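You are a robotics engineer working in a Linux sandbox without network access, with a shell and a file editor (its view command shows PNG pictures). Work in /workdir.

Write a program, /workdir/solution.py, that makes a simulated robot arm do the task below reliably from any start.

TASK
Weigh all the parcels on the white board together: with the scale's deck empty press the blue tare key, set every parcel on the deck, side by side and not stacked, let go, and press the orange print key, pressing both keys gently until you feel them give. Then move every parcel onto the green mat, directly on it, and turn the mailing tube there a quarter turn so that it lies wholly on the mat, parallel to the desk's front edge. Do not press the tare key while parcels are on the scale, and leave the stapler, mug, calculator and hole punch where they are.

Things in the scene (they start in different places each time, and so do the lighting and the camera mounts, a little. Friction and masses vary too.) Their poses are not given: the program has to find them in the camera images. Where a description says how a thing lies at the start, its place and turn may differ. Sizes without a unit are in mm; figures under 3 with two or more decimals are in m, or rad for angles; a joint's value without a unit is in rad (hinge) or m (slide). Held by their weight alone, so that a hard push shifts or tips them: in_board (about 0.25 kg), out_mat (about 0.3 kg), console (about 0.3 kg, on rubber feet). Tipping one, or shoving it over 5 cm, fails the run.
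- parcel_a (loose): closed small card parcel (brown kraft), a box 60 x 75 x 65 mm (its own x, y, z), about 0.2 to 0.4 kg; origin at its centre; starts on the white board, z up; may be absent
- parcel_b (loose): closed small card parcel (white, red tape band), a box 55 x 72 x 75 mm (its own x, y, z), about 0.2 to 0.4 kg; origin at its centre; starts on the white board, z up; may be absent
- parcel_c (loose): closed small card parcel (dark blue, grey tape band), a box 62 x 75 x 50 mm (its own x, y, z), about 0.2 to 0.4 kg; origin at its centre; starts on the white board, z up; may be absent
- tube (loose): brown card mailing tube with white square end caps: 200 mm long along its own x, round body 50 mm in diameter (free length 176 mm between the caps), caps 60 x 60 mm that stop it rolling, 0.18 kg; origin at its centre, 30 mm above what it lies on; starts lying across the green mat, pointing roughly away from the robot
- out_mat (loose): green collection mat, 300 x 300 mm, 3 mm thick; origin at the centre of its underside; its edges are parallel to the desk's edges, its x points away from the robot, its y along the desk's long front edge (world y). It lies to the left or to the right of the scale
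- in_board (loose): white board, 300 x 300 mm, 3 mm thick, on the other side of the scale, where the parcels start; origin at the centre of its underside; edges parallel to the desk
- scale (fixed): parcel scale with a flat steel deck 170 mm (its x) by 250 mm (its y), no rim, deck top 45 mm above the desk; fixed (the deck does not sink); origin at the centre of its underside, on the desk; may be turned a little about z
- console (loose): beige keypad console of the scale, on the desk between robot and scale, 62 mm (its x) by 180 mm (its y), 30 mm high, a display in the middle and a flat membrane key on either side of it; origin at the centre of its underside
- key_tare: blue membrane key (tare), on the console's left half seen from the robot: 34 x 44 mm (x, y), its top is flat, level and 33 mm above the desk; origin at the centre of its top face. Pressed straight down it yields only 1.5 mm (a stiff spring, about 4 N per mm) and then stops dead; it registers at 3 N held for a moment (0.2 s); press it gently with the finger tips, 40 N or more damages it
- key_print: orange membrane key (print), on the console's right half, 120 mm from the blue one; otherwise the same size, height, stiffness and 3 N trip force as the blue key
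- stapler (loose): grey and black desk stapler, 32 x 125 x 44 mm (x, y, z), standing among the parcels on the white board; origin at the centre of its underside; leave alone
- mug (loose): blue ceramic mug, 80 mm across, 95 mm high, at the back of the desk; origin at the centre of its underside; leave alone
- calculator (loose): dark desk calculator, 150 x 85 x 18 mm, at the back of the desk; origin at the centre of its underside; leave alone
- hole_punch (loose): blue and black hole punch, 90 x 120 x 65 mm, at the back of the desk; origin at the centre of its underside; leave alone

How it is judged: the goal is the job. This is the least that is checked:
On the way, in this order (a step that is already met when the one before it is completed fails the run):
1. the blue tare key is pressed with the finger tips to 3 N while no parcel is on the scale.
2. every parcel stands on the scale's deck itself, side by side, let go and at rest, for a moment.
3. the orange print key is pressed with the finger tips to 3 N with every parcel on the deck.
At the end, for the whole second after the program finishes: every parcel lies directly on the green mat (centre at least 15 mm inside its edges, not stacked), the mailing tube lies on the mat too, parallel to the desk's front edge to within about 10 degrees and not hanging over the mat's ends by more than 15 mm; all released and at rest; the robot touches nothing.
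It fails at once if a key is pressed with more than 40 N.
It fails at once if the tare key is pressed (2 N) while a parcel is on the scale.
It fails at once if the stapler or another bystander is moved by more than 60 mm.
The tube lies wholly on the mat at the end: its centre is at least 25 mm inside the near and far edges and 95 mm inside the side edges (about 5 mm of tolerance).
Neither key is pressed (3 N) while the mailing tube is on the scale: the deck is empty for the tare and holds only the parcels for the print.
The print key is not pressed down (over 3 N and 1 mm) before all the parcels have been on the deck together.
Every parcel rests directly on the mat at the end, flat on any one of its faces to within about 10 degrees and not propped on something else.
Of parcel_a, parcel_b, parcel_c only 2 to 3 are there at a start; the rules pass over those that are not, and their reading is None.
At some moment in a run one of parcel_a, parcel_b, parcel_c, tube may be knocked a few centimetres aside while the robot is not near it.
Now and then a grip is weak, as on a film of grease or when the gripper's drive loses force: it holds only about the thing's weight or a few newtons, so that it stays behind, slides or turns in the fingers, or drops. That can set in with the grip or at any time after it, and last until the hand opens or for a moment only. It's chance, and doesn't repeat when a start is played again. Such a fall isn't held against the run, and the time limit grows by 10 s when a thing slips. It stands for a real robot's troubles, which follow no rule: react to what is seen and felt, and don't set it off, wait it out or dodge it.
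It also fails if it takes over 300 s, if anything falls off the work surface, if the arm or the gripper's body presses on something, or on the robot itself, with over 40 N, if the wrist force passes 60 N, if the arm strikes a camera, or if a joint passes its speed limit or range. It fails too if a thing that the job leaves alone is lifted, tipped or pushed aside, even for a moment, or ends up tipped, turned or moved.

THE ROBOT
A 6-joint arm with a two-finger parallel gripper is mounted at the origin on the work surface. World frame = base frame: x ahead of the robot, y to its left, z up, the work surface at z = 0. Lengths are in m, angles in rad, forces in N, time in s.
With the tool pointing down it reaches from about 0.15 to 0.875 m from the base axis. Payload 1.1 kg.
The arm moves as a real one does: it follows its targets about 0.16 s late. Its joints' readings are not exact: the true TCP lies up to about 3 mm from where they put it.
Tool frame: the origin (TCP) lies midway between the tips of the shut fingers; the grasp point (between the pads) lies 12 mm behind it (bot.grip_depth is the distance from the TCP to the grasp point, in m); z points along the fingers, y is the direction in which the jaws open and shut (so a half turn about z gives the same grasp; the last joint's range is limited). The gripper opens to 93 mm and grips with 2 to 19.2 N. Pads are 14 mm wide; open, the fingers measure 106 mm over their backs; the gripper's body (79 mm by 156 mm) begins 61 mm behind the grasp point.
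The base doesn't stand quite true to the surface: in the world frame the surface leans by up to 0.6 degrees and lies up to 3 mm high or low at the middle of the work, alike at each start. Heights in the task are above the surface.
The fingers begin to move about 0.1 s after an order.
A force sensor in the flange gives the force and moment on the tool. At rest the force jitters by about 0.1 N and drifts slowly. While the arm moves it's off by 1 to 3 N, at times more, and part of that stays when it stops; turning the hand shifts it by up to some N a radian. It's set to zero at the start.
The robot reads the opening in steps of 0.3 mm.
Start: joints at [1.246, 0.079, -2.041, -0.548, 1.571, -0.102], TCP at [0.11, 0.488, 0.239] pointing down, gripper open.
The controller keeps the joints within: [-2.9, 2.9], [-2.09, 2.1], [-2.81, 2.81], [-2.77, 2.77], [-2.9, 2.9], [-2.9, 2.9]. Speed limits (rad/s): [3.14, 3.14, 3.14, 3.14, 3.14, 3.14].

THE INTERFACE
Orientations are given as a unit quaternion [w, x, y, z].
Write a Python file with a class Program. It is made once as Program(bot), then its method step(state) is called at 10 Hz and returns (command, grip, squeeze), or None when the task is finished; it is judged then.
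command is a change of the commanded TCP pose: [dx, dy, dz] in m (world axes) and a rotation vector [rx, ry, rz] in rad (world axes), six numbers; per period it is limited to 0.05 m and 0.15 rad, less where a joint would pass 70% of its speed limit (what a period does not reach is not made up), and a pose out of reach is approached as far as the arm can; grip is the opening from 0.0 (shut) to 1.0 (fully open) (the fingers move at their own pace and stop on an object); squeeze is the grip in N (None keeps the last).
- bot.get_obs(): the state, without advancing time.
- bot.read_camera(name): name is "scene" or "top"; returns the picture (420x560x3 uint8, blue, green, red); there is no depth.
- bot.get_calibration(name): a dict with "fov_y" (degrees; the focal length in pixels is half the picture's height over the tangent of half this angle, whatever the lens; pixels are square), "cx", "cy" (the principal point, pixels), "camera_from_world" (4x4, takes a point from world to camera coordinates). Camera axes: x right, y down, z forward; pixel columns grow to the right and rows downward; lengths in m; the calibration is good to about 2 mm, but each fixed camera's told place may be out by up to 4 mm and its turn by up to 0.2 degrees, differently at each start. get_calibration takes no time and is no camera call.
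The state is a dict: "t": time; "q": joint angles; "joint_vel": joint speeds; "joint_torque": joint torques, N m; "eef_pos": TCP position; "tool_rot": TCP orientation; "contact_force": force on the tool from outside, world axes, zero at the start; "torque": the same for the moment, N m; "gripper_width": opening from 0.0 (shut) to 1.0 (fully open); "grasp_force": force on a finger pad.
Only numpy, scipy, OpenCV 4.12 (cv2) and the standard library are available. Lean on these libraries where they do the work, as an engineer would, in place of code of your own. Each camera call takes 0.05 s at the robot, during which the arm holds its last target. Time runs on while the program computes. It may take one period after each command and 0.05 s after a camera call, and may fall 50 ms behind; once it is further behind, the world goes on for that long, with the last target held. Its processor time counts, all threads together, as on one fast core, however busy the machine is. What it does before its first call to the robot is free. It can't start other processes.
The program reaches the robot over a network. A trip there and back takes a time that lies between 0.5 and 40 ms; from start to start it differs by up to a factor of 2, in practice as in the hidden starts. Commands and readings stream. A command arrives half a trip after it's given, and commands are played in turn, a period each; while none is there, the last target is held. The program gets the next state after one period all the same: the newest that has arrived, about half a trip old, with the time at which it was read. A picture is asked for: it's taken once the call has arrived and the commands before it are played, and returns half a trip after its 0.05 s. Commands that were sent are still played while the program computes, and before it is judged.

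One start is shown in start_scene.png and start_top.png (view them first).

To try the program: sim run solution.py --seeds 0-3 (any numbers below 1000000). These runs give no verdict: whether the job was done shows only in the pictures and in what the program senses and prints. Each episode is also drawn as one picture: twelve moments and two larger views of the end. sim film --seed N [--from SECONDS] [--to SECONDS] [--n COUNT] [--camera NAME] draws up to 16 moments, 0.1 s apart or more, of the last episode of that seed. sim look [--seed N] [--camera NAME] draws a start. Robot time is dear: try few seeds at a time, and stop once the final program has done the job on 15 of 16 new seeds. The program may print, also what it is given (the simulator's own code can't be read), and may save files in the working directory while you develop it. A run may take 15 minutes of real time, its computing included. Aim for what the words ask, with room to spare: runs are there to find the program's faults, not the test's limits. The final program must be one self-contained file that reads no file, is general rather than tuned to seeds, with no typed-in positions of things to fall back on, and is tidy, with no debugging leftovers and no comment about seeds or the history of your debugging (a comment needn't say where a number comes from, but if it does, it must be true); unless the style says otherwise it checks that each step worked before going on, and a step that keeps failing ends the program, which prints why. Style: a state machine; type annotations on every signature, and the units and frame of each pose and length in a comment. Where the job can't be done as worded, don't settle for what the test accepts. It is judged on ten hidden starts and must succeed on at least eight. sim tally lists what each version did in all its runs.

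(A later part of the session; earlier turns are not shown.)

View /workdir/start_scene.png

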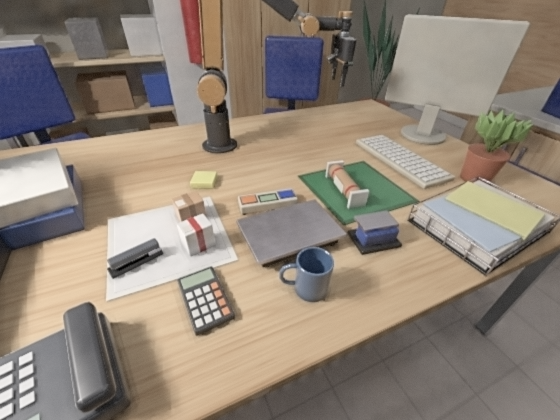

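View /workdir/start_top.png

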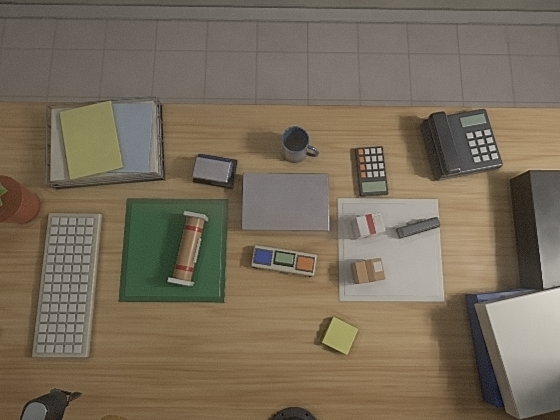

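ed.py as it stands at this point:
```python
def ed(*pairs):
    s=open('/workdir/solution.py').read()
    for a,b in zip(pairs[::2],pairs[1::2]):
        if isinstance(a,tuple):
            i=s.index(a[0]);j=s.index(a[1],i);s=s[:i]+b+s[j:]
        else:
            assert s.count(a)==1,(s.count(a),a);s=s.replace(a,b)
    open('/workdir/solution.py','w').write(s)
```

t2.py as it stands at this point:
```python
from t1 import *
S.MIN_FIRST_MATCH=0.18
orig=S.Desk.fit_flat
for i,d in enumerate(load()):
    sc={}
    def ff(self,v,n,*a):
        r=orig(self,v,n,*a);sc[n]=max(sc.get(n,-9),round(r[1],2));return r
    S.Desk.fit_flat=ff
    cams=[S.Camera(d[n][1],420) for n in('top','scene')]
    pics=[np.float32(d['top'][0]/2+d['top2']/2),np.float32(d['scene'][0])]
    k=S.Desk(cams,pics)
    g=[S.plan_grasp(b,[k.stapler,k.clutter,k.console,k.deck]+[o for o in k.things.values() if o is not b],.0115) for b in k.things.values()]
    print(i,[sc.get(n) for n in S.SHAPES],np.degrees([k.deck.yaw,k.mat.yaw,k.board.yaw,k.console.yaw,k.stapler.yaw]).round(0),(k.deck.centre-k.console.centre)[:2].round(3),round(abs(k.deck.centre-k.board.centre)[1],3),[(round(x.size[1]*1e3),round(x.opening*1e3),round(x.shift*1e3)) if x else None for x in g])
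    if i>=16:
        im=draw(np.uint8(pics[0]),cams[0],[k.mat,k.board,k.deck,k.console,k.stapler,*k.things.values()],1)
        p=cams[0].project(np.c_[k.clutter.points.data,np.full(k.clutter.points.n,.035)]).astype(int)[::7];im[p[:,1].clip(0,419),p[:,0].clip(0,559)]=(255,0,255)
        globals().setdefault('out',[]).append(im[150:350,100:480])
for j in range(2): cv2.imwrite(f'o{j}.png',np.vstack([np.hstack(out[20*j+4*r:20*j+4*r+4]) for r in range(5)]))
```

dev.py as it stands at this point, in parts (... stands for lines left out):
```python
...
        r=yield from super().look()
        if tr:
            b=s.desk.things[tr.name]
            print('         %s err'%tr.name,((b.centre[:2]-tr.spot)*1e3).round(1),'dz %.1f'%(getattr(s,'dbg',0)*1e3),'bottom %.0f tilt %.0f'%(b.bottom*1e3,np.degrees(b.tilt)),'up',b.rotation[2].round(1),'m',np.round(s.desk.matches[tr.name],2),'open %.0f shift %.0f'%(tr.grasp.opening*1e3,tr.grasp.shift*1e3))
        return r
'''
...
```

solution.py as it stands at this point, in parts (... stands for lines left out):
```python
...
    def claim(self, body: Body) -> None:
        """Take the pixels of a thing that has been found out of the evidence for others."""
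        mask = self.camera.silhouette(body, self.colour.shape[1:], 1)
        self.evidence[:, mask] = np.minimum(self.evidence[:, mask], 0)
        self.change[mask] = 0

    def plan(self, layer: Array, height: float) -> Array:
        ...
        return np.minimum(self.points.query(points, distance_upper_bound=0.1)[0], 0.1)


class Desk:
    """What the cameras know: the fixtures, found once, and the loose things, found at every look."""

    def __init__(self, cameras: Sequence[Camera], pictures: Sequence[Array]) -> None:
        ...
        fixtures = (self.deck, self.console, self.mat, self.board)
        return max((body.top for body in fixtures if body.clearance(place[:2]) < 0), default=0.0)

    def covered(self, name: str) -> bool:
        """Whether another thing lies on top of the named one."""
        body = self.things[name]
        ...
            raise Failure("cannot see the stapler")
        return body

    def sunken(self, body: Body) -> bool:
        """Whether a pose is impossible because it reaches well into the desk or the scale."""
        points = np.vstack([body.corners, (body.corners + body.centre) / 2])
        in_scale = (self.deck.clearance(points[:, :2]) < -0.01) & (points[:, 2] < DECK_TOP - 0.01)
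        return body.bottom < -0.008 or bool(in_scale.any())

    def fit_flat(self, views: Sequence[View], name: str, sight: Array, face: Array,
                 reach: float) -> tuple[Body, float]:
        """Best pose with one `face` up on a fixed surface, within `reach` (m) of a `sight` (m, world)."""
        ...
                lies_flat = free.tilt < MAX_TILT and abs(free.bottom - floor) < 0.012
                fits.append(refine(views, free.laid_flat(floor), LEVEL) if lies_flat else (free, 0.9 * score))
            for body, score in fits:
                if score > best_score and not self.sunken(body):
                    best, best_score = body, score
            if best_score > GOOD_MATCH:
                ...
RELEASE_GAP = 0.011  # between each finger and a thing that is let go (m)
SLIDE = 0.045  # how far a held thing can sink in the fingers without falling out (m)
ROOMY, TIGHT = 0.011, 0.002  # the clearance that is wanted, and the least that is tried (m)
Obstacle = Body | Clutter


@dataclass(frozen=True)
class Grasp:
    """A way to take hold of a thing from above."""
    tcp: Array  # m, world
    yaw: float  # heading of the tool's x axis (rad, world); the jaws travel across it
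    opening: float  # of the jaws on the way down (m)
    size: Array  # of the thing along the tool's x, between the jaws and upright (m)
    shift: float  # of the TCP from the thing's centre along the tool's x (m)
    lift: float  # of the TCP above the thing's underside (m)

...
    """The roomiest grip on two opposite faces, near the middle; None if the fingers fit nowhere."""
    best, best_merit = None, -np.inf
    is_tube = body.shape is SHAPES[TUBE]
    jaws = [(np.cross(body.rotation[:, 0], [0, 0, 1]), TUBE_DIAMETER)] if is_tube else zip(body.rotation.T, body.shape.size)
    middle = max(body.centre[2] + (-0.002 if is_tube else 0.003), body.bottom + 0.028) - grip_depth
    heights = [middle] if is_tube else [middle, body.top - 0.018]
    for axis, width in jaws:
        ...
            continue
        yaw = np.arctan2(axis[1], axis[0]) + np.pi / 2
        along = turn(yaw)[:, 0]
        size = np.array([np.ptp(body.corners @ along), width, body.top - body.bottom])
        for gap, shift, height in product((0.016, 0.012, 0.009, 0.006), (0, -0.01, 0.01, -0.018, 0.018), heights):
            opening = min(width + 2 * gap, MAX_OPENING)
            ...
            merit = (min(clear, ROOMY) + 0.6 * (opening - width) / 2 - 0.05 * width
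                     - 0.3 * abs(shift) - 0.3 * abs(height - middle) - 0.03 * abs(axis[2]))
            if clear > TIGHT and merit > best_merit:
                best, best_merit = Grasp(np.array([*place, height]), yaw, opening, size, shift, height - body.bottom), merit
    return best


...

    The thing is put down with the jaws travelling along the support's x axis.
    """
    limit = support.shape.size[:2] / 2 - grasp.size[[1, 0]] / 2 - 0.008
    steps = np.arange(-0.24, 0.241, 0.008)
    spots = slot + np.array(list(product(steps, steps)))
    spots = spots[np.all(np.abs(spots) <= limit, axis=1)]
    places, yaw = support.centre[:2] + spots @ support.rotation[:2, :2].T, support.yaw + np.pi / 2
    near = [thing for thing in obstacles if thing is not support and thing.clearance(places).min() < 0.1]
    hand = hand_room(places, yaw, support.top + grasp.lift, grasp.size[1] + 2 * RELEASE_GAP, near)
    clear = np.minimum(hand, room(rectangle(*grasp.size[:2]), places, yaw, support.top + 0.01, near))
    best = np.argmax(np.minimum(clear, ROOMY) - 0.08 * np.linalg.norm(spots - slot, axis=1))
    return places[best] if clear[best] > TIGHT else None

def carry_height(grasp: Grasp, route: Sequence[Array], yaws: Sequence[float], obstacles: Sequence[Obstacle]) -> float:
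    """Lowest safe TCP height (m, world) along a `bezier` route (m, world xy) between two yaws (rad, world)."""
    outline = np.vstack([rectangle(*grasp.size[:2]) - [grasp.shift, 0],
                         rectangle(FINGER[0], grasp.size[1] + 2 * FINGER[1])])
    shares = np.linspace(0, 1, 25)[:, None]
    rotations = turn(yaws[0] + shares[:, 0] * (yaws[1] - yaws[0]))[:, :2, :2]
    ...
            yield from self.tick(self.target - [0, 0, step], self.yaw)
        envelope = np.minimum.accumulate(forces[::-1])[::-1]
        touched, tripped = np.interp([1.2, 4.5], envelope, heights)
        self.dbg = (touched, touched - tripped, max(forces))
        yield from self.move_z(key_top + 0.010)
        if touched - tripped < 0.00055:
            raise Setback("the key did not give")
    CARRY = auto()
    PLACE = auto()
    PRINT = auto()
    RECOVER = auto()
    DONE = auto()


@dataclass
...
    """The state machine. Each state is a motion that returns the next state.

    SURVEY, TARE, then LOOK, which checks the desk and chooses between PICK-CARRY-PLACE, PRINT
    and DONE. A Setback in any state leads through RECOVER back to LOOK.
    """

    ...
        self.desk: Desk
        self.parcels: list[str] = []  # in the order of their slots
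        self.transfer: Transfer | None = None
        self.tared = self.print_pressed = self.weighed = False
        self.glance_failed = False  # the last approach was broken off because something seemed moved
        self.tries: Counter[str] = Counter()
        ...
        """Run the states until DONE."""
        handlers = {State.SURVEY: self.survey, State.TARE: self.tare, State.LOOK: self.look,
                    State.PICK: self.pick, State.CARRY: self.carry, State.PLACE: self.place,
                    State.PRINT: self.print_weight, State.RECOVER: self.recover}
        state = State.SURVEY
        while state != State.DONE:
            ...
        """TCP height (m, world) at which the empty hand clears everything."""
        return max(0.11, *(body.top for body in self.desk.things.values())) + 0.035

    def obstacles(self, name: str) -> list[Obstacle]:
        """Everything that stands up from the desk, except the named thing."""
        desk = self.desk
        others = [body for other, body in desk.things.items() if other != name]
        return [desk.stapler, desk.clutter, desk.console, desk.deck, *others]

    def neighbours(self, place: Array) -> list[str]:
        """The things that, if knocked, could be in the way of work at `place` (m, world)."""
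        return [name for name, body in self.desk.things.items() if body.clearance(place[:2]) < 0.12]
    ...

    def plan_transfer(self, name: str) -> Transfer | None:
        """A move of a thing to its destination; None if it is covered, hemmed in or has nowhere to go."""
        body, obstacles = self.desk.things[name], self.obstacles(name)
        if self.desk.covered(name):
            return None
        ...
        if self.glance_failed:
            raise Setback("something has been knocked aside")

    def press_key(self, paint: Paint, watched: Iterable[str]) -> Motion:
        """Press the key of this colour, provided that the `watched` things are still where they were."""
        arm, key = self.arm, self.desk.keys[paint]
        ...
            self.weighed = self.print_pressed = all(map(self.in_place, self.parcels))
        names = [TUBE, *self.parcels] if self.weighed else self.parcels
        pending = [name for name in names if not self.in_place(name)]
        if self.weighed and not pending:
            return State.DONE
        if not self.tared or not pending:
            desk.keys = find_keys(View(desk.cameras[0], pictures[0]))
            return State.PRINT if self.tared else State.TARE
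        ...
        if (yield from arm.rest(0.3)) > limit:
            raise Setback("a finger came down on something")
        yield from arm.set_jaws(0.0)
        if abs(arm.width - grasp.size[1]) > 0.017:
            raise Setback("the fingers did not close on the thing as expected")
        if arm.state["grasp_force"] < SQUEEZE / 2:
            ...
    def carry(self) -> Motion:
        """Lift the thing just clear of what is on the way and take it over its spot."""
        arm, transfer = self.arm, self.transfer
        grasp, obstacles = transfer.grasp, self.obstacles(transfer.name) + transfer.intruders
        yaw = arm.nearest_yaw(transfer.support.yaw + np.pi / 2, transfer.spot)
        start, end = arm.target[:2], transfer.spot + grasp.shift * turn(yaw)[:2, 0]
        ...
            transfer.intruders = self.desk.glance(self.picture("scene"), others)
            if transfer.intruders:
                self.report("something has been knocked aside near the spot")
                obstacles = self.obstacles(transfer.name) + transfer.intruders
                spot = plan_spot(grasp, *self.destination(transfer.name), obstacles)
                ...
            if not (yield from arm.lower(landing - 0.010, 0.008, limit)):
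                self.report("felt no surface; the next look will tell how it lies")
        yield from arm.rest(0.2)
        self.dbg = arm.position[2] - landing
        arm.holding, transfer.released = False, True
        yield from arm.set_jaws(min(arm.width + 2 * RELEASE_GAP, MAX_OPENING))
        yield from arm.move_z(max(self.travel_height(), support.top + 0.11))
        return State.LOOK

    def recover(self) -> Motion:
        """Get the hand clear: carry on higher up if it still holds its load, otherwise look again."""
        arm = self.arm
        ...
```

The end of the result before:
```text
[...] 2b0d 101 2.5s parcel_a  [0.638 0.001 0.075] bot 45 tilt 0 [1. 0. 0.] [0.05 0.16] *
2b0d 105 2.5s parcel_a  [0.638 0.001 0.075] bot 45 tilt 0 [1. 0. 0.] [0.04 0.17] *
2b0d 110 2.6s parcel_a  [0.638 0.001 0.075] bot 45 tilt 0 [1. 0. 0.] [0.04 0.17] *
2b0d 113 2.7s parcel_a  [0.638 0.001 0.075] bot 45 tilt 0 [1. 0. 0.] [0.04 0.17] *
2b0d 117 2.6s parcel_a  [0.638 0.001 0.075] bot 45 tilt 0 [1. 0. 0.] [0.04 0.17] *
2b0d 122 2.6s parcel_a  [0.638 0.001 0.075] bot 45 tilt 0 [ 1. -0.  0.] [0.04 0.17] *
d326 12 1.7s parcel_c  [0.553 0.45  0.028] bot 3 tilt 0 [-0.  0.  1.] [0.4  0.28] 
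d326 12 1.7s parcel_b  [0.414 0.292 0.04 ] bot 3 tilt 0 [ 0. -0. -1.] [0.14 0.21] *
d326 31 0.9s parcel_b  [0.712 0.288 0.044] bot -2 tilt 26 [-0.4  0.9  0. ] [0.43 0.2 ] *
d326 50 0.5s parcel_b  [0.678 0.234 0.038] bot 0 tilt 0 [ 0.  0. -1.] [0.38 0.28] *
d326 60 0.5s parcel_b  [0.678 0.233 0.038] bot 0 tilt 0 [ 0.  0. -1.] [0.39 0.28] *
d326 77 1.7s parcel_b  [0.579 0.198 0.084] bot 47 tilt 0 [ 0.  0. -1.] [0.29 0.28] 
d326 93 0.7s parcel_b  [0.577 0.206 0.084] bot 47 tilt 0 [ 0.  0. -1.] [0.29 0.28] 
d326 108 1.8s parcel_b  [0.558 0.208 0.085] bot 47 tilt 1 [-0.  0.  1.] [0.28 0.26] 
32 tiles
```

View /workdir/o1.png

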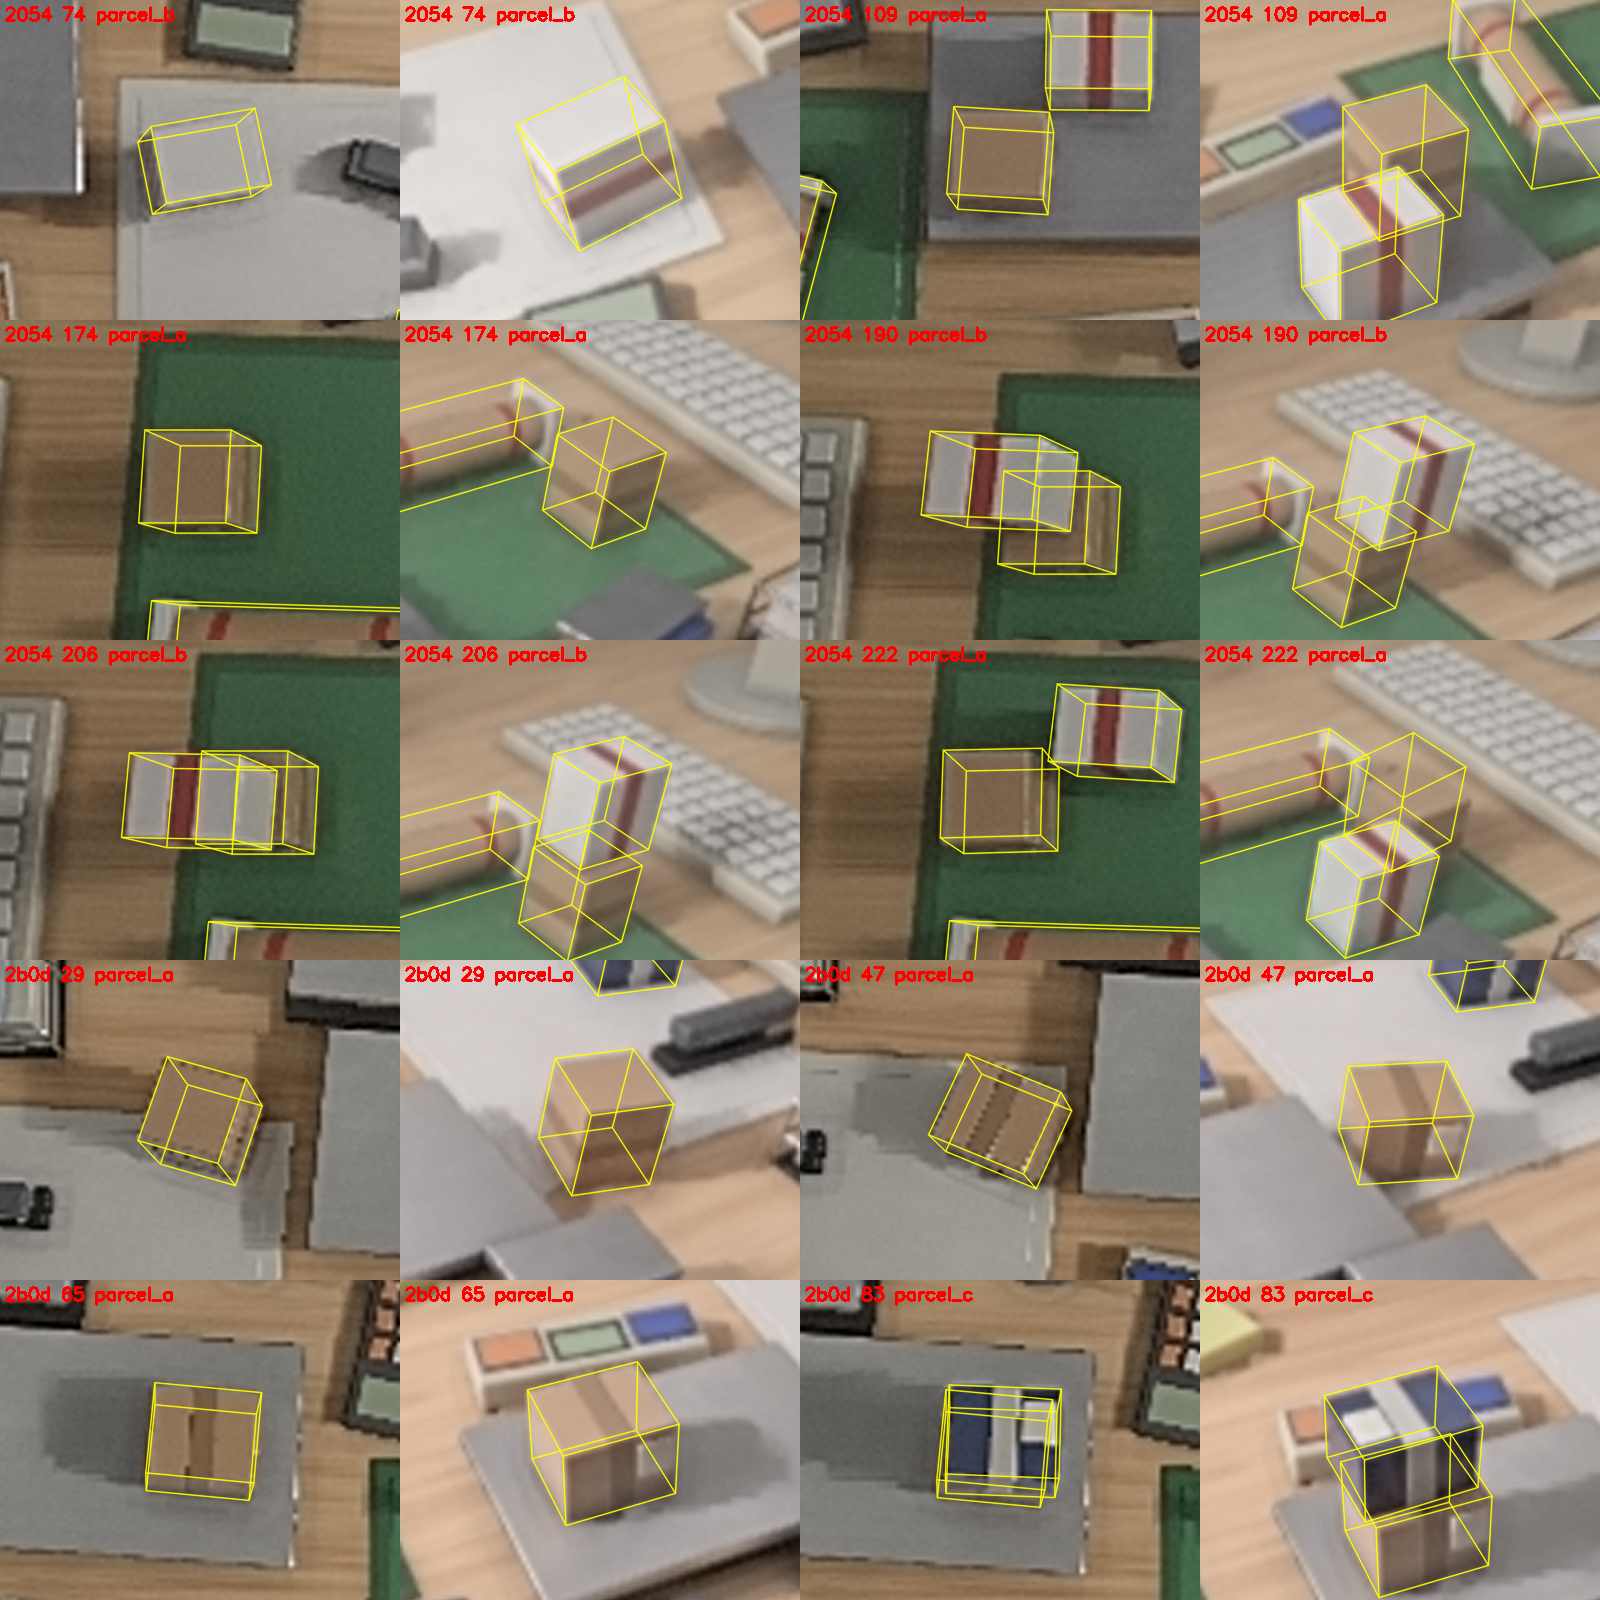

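```bash
cd /workdir; python3 - <<'E'
from ed import ed
ed('''        self.evidence[:, mask] = np.minimum(self.evidence[:, mask], 0)
''','''        self.evidence[:, mask] = -0.05
''',
('    def sunken(','    def fit_flat('),'''    def possible(self, name: str, body: Body) -> bool:
        """Whether a thing could rest at a pose: not sunk into the desk or the scale, and not afloat."""
        points = np.vstack([body.corners, (body.corners + body.centre) / 2])
        in_scale = (self.deck.clearance(points[:, :2]) < -0.01) & (points[:, 2] < DECK_TOP - 0.01)
        borne = body.bottom < 0.02 or any(thing.top > body.bottom - 0.012 and thing.clearance(points[:, :2]).min() < 0.004
                                          and (thing.top < body.centre[2] or body.tilt > 2 * MAX_TILT)
                                          for thing in self.obstacles(name))
        return borne and body.bottom > -0.008 and not in_scale.any()

''',
'not self.sunken(body)','self.possible(name, body)',
('''    def obstacles(self, name: str) -> list[Obstacle]:''','    def neighbours('),'',
'''    def covered(self''','''    def obstacles(self, name: str) -> list[Obstacle]:
        """Everything that stands up from the desk, except the named thing."""
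        others = [body for other, body in self.things.items() if other != name]
        return [self.stapler, self.clutter, self.console, self.deck, *others]

    def covered(self''',
'Obstacle = Body | Clutter\n','',
'class Desk:\n','Obstacle = Body | Clutter\n\n\nclass Desk:\n',
'''    size: Array  # of the thing along the tool's x, between the jaws and upright (m)
''','''    width: float  # of the thing between the pads (m)
    size: Array  # of the thing's footprint along the tool's x and y (m)
''',
('    jaws = [(np.cross','    middle = max('),'''    jaws = list(zip(body.rotation.T, body.shape.size))
    if is_tube:
        jaws = [(np.cross(body.rotation[:, 0], [0, 0, 1]), TUBE_DIAMETER)]
''',
'size = np.array([np.ptp(body.corners @ along), width, body.top - body.bottom])','size = np.ptp(body.corners @ turn(yaw)[:, :2], axis=0)',
'''                best, best_merit = Grasp(np.array([*place, height]), yaw, opening, size, shift, height - body.bottom), merit
''','''                best = Grasp(np.array([*place, height]), yaw, opening, width, size, shift, height - body.bottom)
                best_merit = merit
''',
'grasp.size[[1, 0]] / 2','grasp.size[::-1] / 2',
'grasp.size[1] + 2 * RELEASE_GAP','grasp.width + 2 * RELEASE_GAP',
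'room(rectangle(*grasp.size[:2])','room(rectangle(*grasp.size)',
'np.vstack([rectangle(*grasp.size[:2])','np.vstack([rectangle(*grasp.size)',
'grasp.size[1] + 2 * FINGER','grasp.width + 2 * FINGER',
'abs(arm.width - grasp.size[1])','abs(arm.width - grasp.width)',
'        self.dbg = (touched, touched - tripped, max(forces))\n','',
'        self.dbg = arm.position[2] - landing\n','',
'''        if self.weighed and not pending:
            return State.DONE
''','''        seemed_done, self.seems_done = self.seems_done, self.weighed and not pending
        if self.seems_done:
            return State.DONE if seemed_done else State.SETTLE
''',
'self.weighed = False','self.weighed = self.seems_done = False',
'    RECOVER = auto()\n','    RECOVER = auto()\n    SETTLE = auto()\n',
'State.RECOVER: self.recover}','State.RECOVER: self.recover, State.SETTLE: self.settle}',
'''    def recover(self)''','''    def settle(self) -> Motion:
        """Wait a moment, so that a second look shows that everything stays where it belongs."""
        yield from self.arm.rest(1.0)
        return State.LOOK

    def recover(self)''',
'''    and DONE. A Setback''','''    and, after SETTLE and one more look, DONE. A Setback''')
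s=open('solution.py').read().replace('self.obstacles(transfer.name)','self.desk.obstacles(transfer.name)').replace('self.desk.things[name], self.obstacles(name)','self.desk.things[name], self.desk.obstacles(name)')
open('solution.py','w').write(s)
s=open('dev.py').read()
a=s.index("    def press_key");b=s.index("    def look")
s=(s[:a]+s[b:]).replace("'dz %.1f'%(getattr(s,'dbg',0)*1e3),","");open('dev.py','w').write(s)
for f in('inj.py','inj2.py'):
    s=open(f).read().replace('grasp.size[1]','grasp.width');open(f,'w').write(s)
E
sed -i 's/x.size\[1\]/x.width/' t2.py;  python3 t2.py | awk -F']' '{print $1}' | paste - - - -; python3 rp.py $(ls rec | grep -v 0_a | sed 's/.*_//;s/.pkl//') > rp.txt;  grep -E '\*|tiles' rp.txt | grep -vE 'bot (3|45|0|-0) tilt 0'; grep UNSEEN rp.txt; cat solution.py | sed -n '/^class Clutter/,$p'
```

```text
0 [0.57, 0.72, 0.62, 0.49	1 [0.58, 0.67, 0.59, 0.41	2 [0.58, 0.75, 0.26, 0.34	3 [0.62, 0.73, 0.76, 0.4
4 [0.59, 0.69, 0.75, None	5 [0.56, 0.7, 0.62, 0.4	6 [0.66, 0.76, 0.76, 0.34	7 [0.63, 0.72, 0.78, None
8 [0.59, 0.54, 0.8, 0.42	9 [0.59, 0.78, 0.69, None	10 [0.62, 0.56, 0.7, 0.31	11 [0.53, 0.8, 0.02, 0.41
12 [0.58, 0.65, 0.75, 0.37	13 [0.63, 0.75, 0.69, None	14 [0.56, 0.61, 0.65, 0.45	15 [0.54, 0.63, 0.67, 0.5
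16 [0.59, 0.7, 0.65, 0.39	17 [0.56, 0.7, 0.68, 0.46	18 [0.67, 0.74, 0.78, 0.32	19 [0.61, 0.62, 0.65, 0.36
20 [0.6, 0.75, 0.05, 0.37	21 [0.67, 0.81, 0.68, 0.41	22 [0.57, 0.74, 0.68, 0.34	23 [0.57, None, 0.75, 0.37
24 [0.56, 0.81, 0.71, 0.44	25 [0.62, 0.81, 0.65, None	26 [0.6, None, 0.74, 0.38	27 [0.64, 0.67, 0.83, 0.45
28 [0.6, 0.76, 0.22, 0.4	29 [0.61, 0.76, 0.76, 0.4	30 [0.63, 0.76, 0.64, 0.47	31 [0.61, 0.76, 0.75, 0.32
32 [0.53, None, 0.65, 0.37	33 [0.61, 0.58, 0.72, 0.43	34 [0.58, 0.72, 0.64, 0.46	35 [0.59, 0.76, None, 0.37
36 [0.61, 0.72, 0.64, 0.49	37 [0.59, None, 0.79, 0.35	38 [0.54, 0.7, 0.62, None	39 [0.62, 0.77, 0.82, 0.37
40 [0.58, 0.75, 0.68, 0.37	41 [0.54, 0.72, 0.65, 0.45	42 [0.65, 0.66, 0.76, None	43 [0.53, 0.6, 0.71, 0.36
44 [0.66, 0.7, 0.62, 0.36	45 [0.69, 0.74, 0.8, 0.43	46 [0.6, 0.67, 0.71, None	47 [0.58, 0.73, 0.65, None
48 [0.64, 0.61, 0.78, 0.45	49 [0.57, None, 0.8, 0.39	50 [0.63, 0.68, 0.59, 0.39	51 [0.57, 0.64, 0.62, 0.47
52 [0.63, 0.74, 0.65, 0.49	53 [0.64, 0.65, 0.71, 0.43	54 [0.61, 0.73, 0.68, 0.38	55 [0.69, 0.73, 0.85, None
4572 65 1.3s parcel_a  [0.512 0.082 0.057] bot 11 tilt 38 [-0.6  0.1 -0.8] [0.26 0.26] *
2054 190 0.5s parcel_b  [0.542 0.419 0.119] bot 80 tilt 1 [ 0. -0.  1.] [0.35 0.34] *
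2054 206 0.5s parcel_b  [0.515 0.415 0.119] bot 81 tilt 1 [ 0. -0.  1.] [0.36 0.34] *
2b0d 83 0.7s parcel_c  [0.625 0.    0.13 ] bot 103 tilt 3 [-0. -0.  1.] [0.41 0.3 ] *
d326 31 1.0s parcel_b  [0.712 0.288 0.044] bot -2 tilt 26 [-0.4  0.9  0. ] [0.43 0.2 ] *
50 tiles
3790 31 3.7s parcel_a UNSEEN [0.589 0.441 0.036] bot 3 tilt 0 [0. 0. 1.] [0.08 0.19] *
3790 50 4.1s parcel_a UNSEEN [0.589 0.441 0.036] bot 3 tilt 0 [0. 0. 1.] [0.08 0.19] *
3790 63 3.1s parcel_a UNSEEN [0.589 0.441 0.036] bot 3 tilt 0 [0. 0. 1.] [0.08 0.19] *
3790 79 2.7s parcel_a UNSEEN [0.589 0.441 0.036] bot 3 tilt 0 [0. 0. 1.] [0.08 0.19] *
3790 98 3.1s parcel_a UNSEEN [0.589 0.441 0.036] bot 3 tilt 0 [0. 0. 1.] [0.08 0.19] *
3790 116 3.1s parcel_a UNSEEN [0.589 0.441 0.036] bot 3 tilt 0 [0. 0. 1.] [0.08 0.19] *
class Clutter:
    """Whatever stands round the work area, as xy points (m, world) of one assumed height."""
    top = 0.07  # m, world

    def __init__(self, view: View, known: Iterable[Body]) -> None:
        """Take everything in the top `view` that is neither bare desk nor a `known` body."""
        mask = np.float32(view.evidence[[Paint.DARK, Paint.NAVY, Paint.PALE]].max(axis=0) > 0)
        for body in known:
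            mask[view.camera.silhouette(body, mask.shape, 2)] = 0
        plan = np.uint8(view.plan(mask, self.top / 2) > 0.5)
        self.points = KDTree(PLAN[cv2.morphologyEx(plan, cv2.MORPH_OPEN, np.ones((5, 5))) > 0])

    def clearance(self, points: Array) -> Array:
        """Level distance (m) of xy `points` (m, world) from the nearest clutter, up to 0.1 m."""
        return np.minimum(self.points.query(points, distance_upper_bound=0.1)[0], 0.1)


Obstacle = Body | Clutter


class Desk:
    """What the cameras know: the fixtures, found once, and the loose things, found at every look."""

    def __init__(self, cameras: Sequence[Camera], pictures: Sequence[Array]) -> None:
        """Survey the desk; `cameras` and `pictures` are the top one, then the scene one."""
        self.cameras = cameras
        top, scene = raw = [View(camera, picture) for camera, picture in zip(cameras, pictures)]
        self.keys = find_keys(top)
        self.mat = find_fixture(top, MAT, Paint.GREEN, SHEET, True, "green mat")
        ahead, aside = np.moveaxis(PLAN - self.console.centre[:2], -1, 0)
        behind_console = (ahead > 0.1) & (ahead < 0.3) & (np.abs(aside) < 0.1)
        self.deck = find_fixture(top, DECK, Paint.PALE, DECK_TOP, behind_console, "scale")
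        self.mat_side = np.sign(self.mat.centre[1] - self.deck.centre[1])  # along world y
        across = (self.deck.centre[1] - PLAN[..., 1]) * self.mat_side
        self.board = find_fixture(top, BOARD, Paint.PALE, SHEET, (across > 0.25) & (across < 0.42), "white board")
        self.align(scene)
        self.empty = [self.cleared(view) for view in raw]
        self.things: dict[str, Body] = {}
        self.matches: dict[str, list[float]] = {}  # each thing's score in each view when last seen
        self.take_stock(self.views(pictures))
        self.clutter = Clutter(top, [self.mat, self.board, self.deck, self.console, *self.things.values()])
        for view, body in product(raw, self.things.values()):
            view.claim(body)
        self.stapler = self.find_stapler(raw)

    @property
    def console(self) -> Body:
        """The console, placed by its two keys."""
        tare, printer = self.keys[Paint.BLUE], self.keys[Paint.ORANGE]
        left = tare - printer
        return Body(CONSOLE, (tare + printer) / 2 * [1, 1, 0.5], turn(np.arctan2(-left[0], left[1])))

    def align(self, scene: View) -> None:
        """Shift the scene camera so that it sees the fixtures where the top camera does."""
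        shift = np.zeros(3)  # m, world
        for pitch in (0.004, 0.002, 0.001):
            shifts = shift + pitch * np.array(list(product(range(-3, 4), repeat=3)))
            scores = sum(scene.score(body.shape, body.centre - shifts, np.tile(body.rotation, (len(shifts), 1, 1)))
                         for body in (self.mat, self.deck, self.board))
            shift = shifts[np.argmax(scores)]
        scene.camera.origin = scene.camera.origin + shift

    def cleared(self, view: View) -> Array:
        """The view's `log_colour` picture with the board and the mat painted over, as if bare."""
        empty = view.colour.copy()
        for sheet in (self.board, self.mat):
            mask = view.camera.silhouette(sheet, empty.shape[1:], 0)
            mask &= ~view.camera.silhouette(self.deck, empty.shape[1:], 0)
            empty[:, mask] = np.median(empty[:, mask], axis=1, keepdims=True)
        return empty

    def views(self, pictures: Sequence[Array]) -> list[View]:
        """The top and scene pictures, prepared for finding loose things."""
        return [View(*parts) for parts in zip(self.cameras, pictures, self.empty)]

    def floor(self, place: Array) -> float:
        """Height (m, world) of the fixed surface at `place` (m, world)."""
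        fixtures = (self.deck, self.console, self.mat, self.board)
        return max((body.top for body in fixtures if body.clearance(place[:2]) < 0), default=0.0)

    def obstacles(self, name: str) -> list[Obstacle]:
        """Everything that stands up from the desk, except the named thing."""
        others = [body for other, body in self.things.items() if other != name]
        return [self.stapler, self.clutter, self.console, self.deck, *others]

    def covered(self, name: str) -> bool:
        """Whether another thing lies on top of the named one."""
        body = self.things[name]
        return any(other.bottom > body.centre[2] and body.clearance(other.centre[:2]) < 0.01
                   for other in self.things.values())

    def accept(self, views: Sequence[View], name: str, body: Body) -> None:
        """Record a sighting and keep its pixels from being taken for something else."""
        self.things[name] = body
        self.matches[name] = [match([view], body) for view in views]
        for view in views:
            view.claim(body)

    def take_stock(self, views: Sequence[View]) -> None:
        """Find the tube on the mat and whichever parcels there are on the board."""
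        for name in SHAPES:
            sheet = self.mat if name == TUBE else self.board
            sights = sightings(views[0], views[0].evidence[TELLTALE[name]], SHAPES[name].radius,
                               sheet.clearance(PLAN) < 0.03)
            fits = [self.fit_flat(views, name, sight, FACES_UP[0], WIDE_REACH) for sight in sights]
            body, score = max(fits, key=itemgetter(1), default=(None, 0.0))
            if score > MIN_MATCH:
                self.accept(views, name, body)
        if TUBE not in self.things or len(self.things) < 3:
            raise Failure(f"expected the tube and at least two parcels, but see only {list(self.things)}")

    def find_stapler(self, views: Sequence[View]) -> Body:
        """Find the stapler on the board."""
        place, _ = peak(views[0].plan(views[0].evidence[Paint.DARK], STAPLER.size[2]), (0.02, 0.08),
                        self.board.clearance(PLAN) < -0.01)
        body = Body(STAPLER, np.array([*place, SHEET + STAPLER.size[2] / 2]), np.eye(3))
        body, _ = sweep(views, body, 0.035, 0.007, np.radians(np.arange(-90, 90, 10)))
        body, score = refine(views, body, LEVEL)
        if score < MIN_MATCH:
            raise Failure("cannot see the stapler")
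        return body

    def possible(self, name: str, body: Body) -> bool:
        """Whether a thing could rest at a pose: not sunk into the desk or the scale, and not afloat."""
        points = np.vstack([body.corners, (body.corners + body.centre) / 2])
        in_scale = (self.deck.clearance(points[:, :2]) < -0.01) & (points[:, 2] < DECK_TOP - 0.01)
        borne = body.bottom < 0.02 or any(thing.top > body.bottom - 0.012 and thing.clearance(points[:, :2]).min() < 0.004
                                          and (thing.top < body.centre[2] or body.tilt > 2 * MAX_TILT)
                                          for thing in self.obstacles(name))
        return borne and body.bottom > -0.008 and not in_scale.any()

    def fit_flat(self, views: Sequence[View], name: str, sight: Array, face: Array,
                 reach: float) -> tuple[Body, float]:
        """Best pose with one `face` up on a fixed surface, within `reach` (m) of a `sight` (m, world)."""
        shape, camera = SHAPES[name], self.cameras[0]
        height = np.abs(face[2]) @ shape.size
        floor = self.floor(camera.at_height(sight, DECK_TOP + height / 2))
        centre = np.array([*camera.at_height(sight, floor + 0.85 * height)[:2], floor + height / 2])
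        yaws = np.arange(0, 180, 7.5) if name == TUBE else np.arange(0, 360, 15)
        body, _ = sweep(views, Body(shape, centre, face), reach, 0.006, np.radians(yaws))
        return refine(views, body, LEVEL)

    def fit_free(self, views: Sequence[View], flat: Body) -> tuple[Body, float]:
        """Best pose at any height and lean on the top camera's line of sight through a `flat` fit."""
        random, count = np.random.default_rng(0), 2500
        leans = random.normal(size=(count, 3)) * [0.3, 0.3, 0.15] * random.uniform(0, 1.5, (count, 1))  # rad
        rotations = Rotation.from_rotvec(leans).as_matrix() @ flat.rotation
        centres = self.cameras[0].at_height(flat.centre, random.uniform(0.025, 0.16, count))
        centres += random.normal(size=(count, 3)) * 0.004
        best = np.argsort(total_score(views, flat.shape, centres, rotations))[-2:]
        return max((refine(views, Body(flat.shape, centres[i], rotations[i]), FREE, 9, 110) for i in best),
                   key=itemgetter(1))

    def search(self, views: Sequence[View], name: str) -> tuple[Body | None, float]:
        """Find a thing anywhere in reach, on any face, flat or propped up; also gives its score."""
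        faces = FACES_UP[:1] if name == TUBE else FACES_UP
        layer = views[0].evidence[TELLTALE[name]].clip(0) + 0.2 * views[0].change
        sights = sightings(views[0], layer, SHAPES[name].radius, np.linalg.norm(PLAN, axis=-1) > ARM_ZONE)
        best, best_score = None, 0.0
        for reach in (NEAR_REACH, WIDE_REACH):
            flats = sorted((self.fit_flat(views, name, sight, face, reach) for sight, face in product(sights, faces)),
                           key=itemgetter(1), reverse=True)[:3]
            fits = [refine(views, body, LEVEL) for body in (self.things[name], *(body for body, _ in flats))]
            for free, score in (self.fit_free(views, body) for body, _ in flats):
                floor = self.floor(free.centre)
                lies_flat = free.tilt < MAX_TILT and abs(free.bottom - floor) < 0.012
                fits.append(refine(views, free.laid_flat(floor), LEVEL) if lies_flat else (free, 0.9 * score))
            for body, score in fits:
                if score > best_score and self.possible(name, body):
                    best, best_score = body, score
            if best_score > GOOD_MATCH:
                break
        return best, best_score

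    def look(self, pictures: Sequence[Array], handled: str | None) -> list[str]:
        """Update all the things, searching afresh for the one `handled`; returns those not seen."""
        views = self.views(pictures)
        for view in views:
            view.change[view.camera.silhouette(self.stapler, view.change.shape, 3)] = 0
        changed = [handled] if handled else []
        for name, body in self.things.items():
            if name != handled and match(views, body) > 0.88 * sum(self.matches[name]):
                self.accept(views, name, body)
            elif name != handled:
                changed.append(name)
        unseen = []
        for name in changed:
            if name != handled and handled not in unseen and self.covered(name):
                continue
            body, score = self.search(views, name)
            if score > MIN_MATCH:
                self.accept(views, name, body)
            else:
                unseen.append(name)
        return unseen

    def glance(self, picture: Array, names: Iterable[str]) -> list[Body]:
        """New poses of those named things that a scene camera `picture` shows to have slid away."""
        views = [View(self.cameras[1], picture, self.empty[1])]
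        moved = []
        for name in names:
            body, usual = self.things[name], self.matches[name][1]
            in_place = match(views, body)
            if in_place < 0.75 * usual:
                found, _ = sweep(views, body, 0.07, 0.007, np.radians(np.arange(-45, 46, 15)))
                found, score = refine(views, found, LEVEL)
                shifted = np.linalg.norm(found.corners - body.corners, axis=1).max() > 0.008
                if shifted and score > max(0.6 * usual, in_place + 0.25 * usual):
                    moved.append(found)
        return moved


# --------------------------------------------------------------------------------------
# Planning: where to grip, where to put down and which way to carry
# --------------------------------------------------------------------------------------

MAX_OPENING = 0.093  # m
FINGER = (0.018, 0.010)  # a finger's width and thickness, with some to spare (m)
PALM = (0.079, 0.156)  # the gripper's body, across and along the jaws' travel (m)
< truncated lines 246-497 >
...   step = 0.00035 if force < 1.2 else 0.0001 if force < 5.5 else 0.0  # m
            yield from self.tick(self.target - [0, 0, step], self.yaw)
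        envelope = np.minimum.accumulate(forces[::-1])[::-1]
        touched, tripped = np.interp([1.2, 4.5], envelope, heights)
        yield from self.move_z(key_top + 0.010)
        if touched - tripped < 0.00055:
            raise Setback("the key did not give")


# --------------------------------------------------------------------------------------
# The job
# --------------------------------------------------------------------------------------

PARK = (0.22, 0.0, 0.2)  # TCP position from which the arm hides nothing from the cameras (m, world)
MAX_TRIES = 6
# Places for the parcels, by their number, in m in the frame of the deck or mat, with y mirrored to point
# from the board to the mat. The farthest comes first, so that none is carried over another.
DECK_SLOTS = {2: [(0, 0.052), (0, -0.052)], 3: [(-0.037, 0.071), (0.037, 0), (-0.037, -0.071)]}
MAT_SLOTS = {2: [(0.05, 0.06), (0.05, -0.06)], 3: [(0.03, 0.086), (0.085, 0), (0.03, -0.086)]}
TUBE_SLOT = (-0.085, 0.0)


class State(Enum):
    """The steps of the job."""
    SURVEY = auto()
    TARE = auto()
    LOOK = auto()
    PICK = auto()
    CARRY = auto()
    PLACE = auto()
    PRINT = auto()
    RECOVER = auto()
    SETTLE = auto()
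    DONE = auto()


@dataclass
class Transfer:
    """One thing's planned move."""
    name: str
    grasp: Grasp
    support: Body
    spot: Array  # where the thing's centre goes (m, world xy)
    intruders: list[Body] = field(default_factory=list)  # new poses of things knocked since the look
    released: bool = False


class Program:
    """The state machine. Each state is a motion that returns the next state.

    SURVEY, TARE, then LOOK, which checks the desk and chooses between PICK-CARRY-PLACE, PRINT
    and, after SETTLE and one more look, DONE. A Setback in any state leads through RECOVER back to LOOK.
    """

    def __init__(self, bot: Any) -> None:
        self.bot = bot
        self.arm = Arm(bot.get_obs())
        self.desk: Desk
        self.parcels: list[str] = []  # in the order of their slots
        self.transfer: Transfer | None = None
        self.tared = self.print_pressed = self.weighed = self.seems_done = False
        self.glance_failed = False  # the last approach was broken off because something seemed moved
        self.tries: Counter[str] = Counter()
        self.machine = self.run()

    def step(self, state: dict[str, Any]) -> tuple[Array, float, float] | None:
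        """Advance one control period."""
        self.arm.state = state
        try:
            return next(self.machine), self.arm.opening / MAX_OPENING, SQUEEZE
        except StopIteration:
            self.report("the job is done")
        except Failure as failure:
            self.report(f"giving up: {failure}")
        return None

    def run(self) -> Motion:
        """Run the states until DONE."""
        handlers = {State.SURVEY: self.survey, State.TARE: self.tare, State.LOOK: self.look,
                    State.PICK: self.pick, State.CARRY: self.carry, State.PLACE: self.place,
                    State.PRINT: self.print_weight, State.RECOVER: self.recover, State.SETTLE: self.settle}
        state = State.SURVEY
        while state != State.DONE:
            try:
                state = yield from handlers[state]()
            except Setback as setback:
                self.report(f"{state.name}: {setback}")
                self.count(f"{state.name} ({setback})")
                state = State.RECOVER

    def report(self, message: str) -> None:
        """Print a line of the log."""
        print(f"{self.arm.state['t']:6.1f} s  {message}")

    def count(self, what: str) -> None:
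        """Count a try at something, and give up if there have been too many."""
        self.tries[what] += 1
        if self.tries[what] > MAX_TRIES:
            raise Failure(f"{what} keeps failing")

    def picture(self, camera: str) -> Array:
        """The mean of two pictures, for less noise."""
        return np.mean([self.bot.read_camera(camera) for _ in range(2)], axis=0, dtype=np.float32)

    def travel_height(self) -> float:
        """TCP height (m, world) at which the empty hand clears everything."""
        return max(0.11, *(body.top for body in self.desk.things.values())) + 0.035

    def neighbours(self, place: Array) -> list[str]:
        """The things that, if knocked, could be in the way of work at `place` (m, world)."""
        return [name for name, body in self.desk.things.items() if body.clearance(place[:2]) < 0.12]

    def destination(self, name: str) -> tuple[Body, Array]:
        """What a thing belongs on at this stage of the job, and its slot there (m, that body's xy)."""
        if name == TUBE:
            return self.desk.mat, np.array(TUBE_SLOT)
        support, slots = (self.desk.mat, MAT_SLOTS) if self.weighed else (self.desk.deck, DECK_SLOTS)
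        return support, np.multiply(slots[len(self.parcels)][self.parcels.index(name)], [1, self.desk.mat_side])

    def in_place(self, name: str) -> bool:
        """Whether a thing lies flat, directly and wholly on its destination, and the tube along world y."""
        body, (support, _) = self.desk.things[name], self.destination(name)
        aligned = name != TUBE or abs(wrap(body.yaw - np.pi / 2, np.pi)) < np.radians(5)
        return (aligned and body.tilt < MAX_TILT and abs(body.bottom - support.top) < 0.008
                and support.clearance(body.corners[:, :2]).max() < 0)

    def off_slot(self, name: str) -> float:
        """How far (m) a thing is from its slot."""
        support, slot = self.destination(name)
        place = support.centre[:2] + support.rotation[:2, :2] @ slot
        return float(np.linalg.norm(self.desk.things[name].centre[:2] - place))

    def plan_transfer(self, name: str) -> Transfer | None:
        """A move of a thing to its destination; None if it is covered, hemmed in or has nowhere to go."""
        body, obstacles = self.desk.things[name], self.desk.obstacles(name)
        if self.desk.covered(name):
            return None
        grasp = plan_grasp(body, obstacles, self.bot.grip_depth)
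        support, slot = self.destination(name)
        spot = plan_spot(grasp, support, slot, obstacles) if grasp else None
        return None if spot is None else Transfer(name, grasp, support, spot)

    def learn_offset(self, transfer: Transfer) -> None:
        """The jaws centre what they hold, so where it is seen after a clean release calibrates the arm."""
        body, jaws = self.desk.things[transfer.name], transfer.support.rotation[:, 0]
        error = body.centre[:2] - transfer.spot
        if np.linalg.norm(error) < 0.012 and self.in_place(transfer.name):
            self.arm.correct(0.7 * (error @ jaws[:2]) * jaws)

    def check_unmoved(self, names: Iterable[str]) -> None:
        """Break off an approach if the things have moved since the last look, but not twice running."""
        self.glance_failed = not self.glance_failed and bool(self.desk.glance(self.picture("scene"), names))
        if self.glance_failed:
            raise Setback("something has been knocked aside")

    def press_key(self, paint: Paint, watched: Iterable[str]) -> Motion:
        """Press the key of this colour, provided that the `watched` things are still where they were."""
        arm, key = self.arm, self.desk.keys[paint]
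        arm.opening = 0.0
        yield from arm.move([*key[:2], self.travel_height()], arm.nearest_yaw(self.desk.console.yaw, key))
        self.check_unmoved(watched)
        yield from arm.press(key[2])
        yield from arm.move_z(self.travel_height())

    def survey(self) -> Motion:
        """Find everything, from the start pose."""
        yield from self.arm.rest(PERIOD)
        pictures = [self.picture(name) for name in CAMERAS]
        self.desk = desk = Desk([Camera(self.bot.get_calibration(name), len(pictures[0])) for name in CAMERAS], pictures)
        self.parcels = sorted((name for name in desk.things if name != TUBE),
                              key=lambda name: np.linalg.norm(desk.things[name].centre - desk.deck.centre))
        self.report(f"found {', '.join(self.parcels)} and the tube")
        return State.TARE

    def tare(self) -> Motion:
        """Press the blue key, the deck being empty."""
        if any(body.bottom > DECK_TOP / 2 and self.desk.deck.clearance(body.centre[:2]) < 0
               for body in self.desk.things.values()):
            raise Failure("the deck is not empty for the tare")
        yield from self.press_key(Paint.BLUE, [])
        self.tared = True
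        self.report("pressed the tare key")
        return State.LOOK

    def print_weight(self) -> Motion:
        """Press the orange key; the next look confirms that the parcels stayed on the deck."""
        self.count("printing")
        yield from self.press_key(Paint.ORANGE, self.parcels)
        self.print_pressed = True
        self.report("pressed the print key")
        return State.LOOK

    def look(self) -> Motion:
        """Park, see how things lie and choose what to do next."""
        arm, desk = self.arm, self.desk
        yield from arm.move(PARK, float(np.clip(arm.yaw, -WRIST_RANGE, WRIST_RANGE)))
        pictures = [self.picture(name) for name in CAMERAS]
        unseen = desk.look(pictures, self.transfer.name if self.transfer else None)
        if unseen:
            raise Setback(f"cannot see {', '.join(unseen)}")
        if self.transfer and self.transfer.released:
            self.learn_offset(self.transfer)
        self.transfer = None
        if self.print_pressed and not self.weighed:
            self.weighed = self.print_pressed = all(map(self.in_place, self.parcels))
        names = [TUBE, *self.parcels] if self.weighed else self.parcels
        pending = [name for name in names if not self.in_place(name)]
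        seemed_done, self.seems_done = self.seems_done, self.weighed and not pending
        if self.seems_done:
            return State.DONE if seemed_done else State.SETTLE
        if not self.tared or not pending:
            desk.keys = find_keys(View(desk.cameras[0], pictures[0]))
            return State.PRINT if self.tared else State.TARE
        strays = sorted((name for name in names if name not in pending), key=self.off_slot, reverse=True)
        self.transfer = next(filter(None, map(self.plan_transfer, pending + strays)), None)
        if self.transfer is None:
            raise Setback(f"there is no room to move {', '.join(pending)}")
        task = f"moving {self.transfer.name} to the {'mat' if self.weighed else 'deck'}"
        self.count(task)
        self.report(task)
        return State.PICK

    def pick(self) -> Motion:
        """Come down round the thing and grip it."""
        arm, grasp, body = self.arm, self.transfer.grasp, self.desk.things[self.transfer.name]
        yaw = arm.nearest_yaw(grasp.yaw, grasp.tcp)
        self.transfer.grasp = replace(grasp, yaw=yaw, shift=grasp.shift * np.cos(yaw - grasp.yaw))
        arm.opening = grasp.opening
        yield from arm.move([*grasp.tcp[:2], self.travel_height()], yaw)
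        self.check_unmoved(self.neighbours(grasp.tcp))
        yield from arm.move_z(body.top + 0.010)
        limit = 5.0 + (yield from arm.rest(0.2))
        for height, speed in ((max(body.top - 0.012, grasp.tcp[2]), 0.018), (grasp.tcp[2], 0.03)):
            if (yield from arm.lower(height, speed, limit)):
                raise Setback("a finger came down on something")
        if (yield from arm.rest(0.3)) > limit:
            raise Setback("a finger came down on something")
        yield from arm.set_jaws(0.0)
        if abs(arm.width - grasp.width) > 0.017:
            raise Setback("the fingers did not close on the thing as expected")
        if arm.state["grasp_force"] < SQUEEZE / 2:
            raise Setback("the grip is weak")
        arm.holding = True
        return State.CARRY

    def carry(self) -> Motion:
        """Lift the thing just clear of what is on the way and take it over its spot."""
        arm, transfer = self.arm, self.transfer
        grasp, obstacles = transfer.grasp, self.desk.obstacles(transfer.name) + transfer.intruders
        yaw = arm.nearest_yaw(transfer.support.yaw + np.pi / 2, transfer.spot)
        start, end = arm.target[:2], transfer.spot + grasp.shift * turn(yaw)[:2, 0]
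        bend = plan_route(start, end, [thing for thing in obstacles if thing is not self.desk.deck])
        height = max(arm.target[2], carry_height(grasp, (start, bend, end), (arm.yaw, yaw), obstacles))
        yield from arm.move_z(height)
        yield from arm.move([*end, height], yaw, np.array([*bend, height]))
        return State.PLACE

    def place(self) -> Motion:
        """Set the thing down by feel, let go and rise."""
        arm, transfer = self.arm, self.transfer
        grasp, support = transfer.grasp, transfer.support
        if not transfer.intruders:
            others = [name for name in self.neighbours(transfer.spot) if name != transfer.name]
            transfer.intruders = self.desk.glance(self.picture("scene"), others)
            if transfer.intruders:
                self.report("something has been knocked aside near the spot")
                obstacles = self.desk.obstacles(transfer.name) + transfer.intruders
                spot = plan_spot(grasp, *self.destination(transfer.name), obstacles)
                transfer.spot = transfer.spot if spot is None else spot
                return State.CARRY
        landing = support.top + grasp.lift
        yield from arm.move_z(min(arm.target[2], landing + SLIDE))
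        limit = 3.5 + (yield from arm.rest(0.3))
        if not (yield from arm.lower(landing + 0.004, 0.022, limit)):
            if not (yield from arm.lower(landing - 0.010, 0.008, limit)):
                self.report("felt no surface; the next look will tell how it lies")
        yield from arm.rest(0.2)
        arm.holding, transfer.released = False, True
        yield from arm.set_jaws(min(arm.width + 2 * RELEASE_GAP, MAX_OPENING))
        yield from arm.move_z(max(self.travel_height(), support.top + 0.11))
        return State.LOOK

    def settle(self) -> Motion:
        """Wait a moment, so that a second look shows that everything stays where it belongs."""
        yield from self.arm.rest(1.0)
        return State.LOOK

    def recover(self) -> Motion:
        """Get the hand clear: carry on higher up if it still holds its load, otherwise look again."""
        arm = self.arm
        yield from arm.rest(0.3)
        if arm.holding:
            yield from arm.move_z(arm.target[2] + 0.03)
            return State.CARRY
        if arm.opening < arm.width - 0.005:
            yield from arm.set_jaws(min(arm.width + 2 * RELEASE_GAP, MAX_OPENING))
        yield from arm.move_z(max(arm.target[2], self.travel_height() + 0.02))
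        return State.LOOK
```

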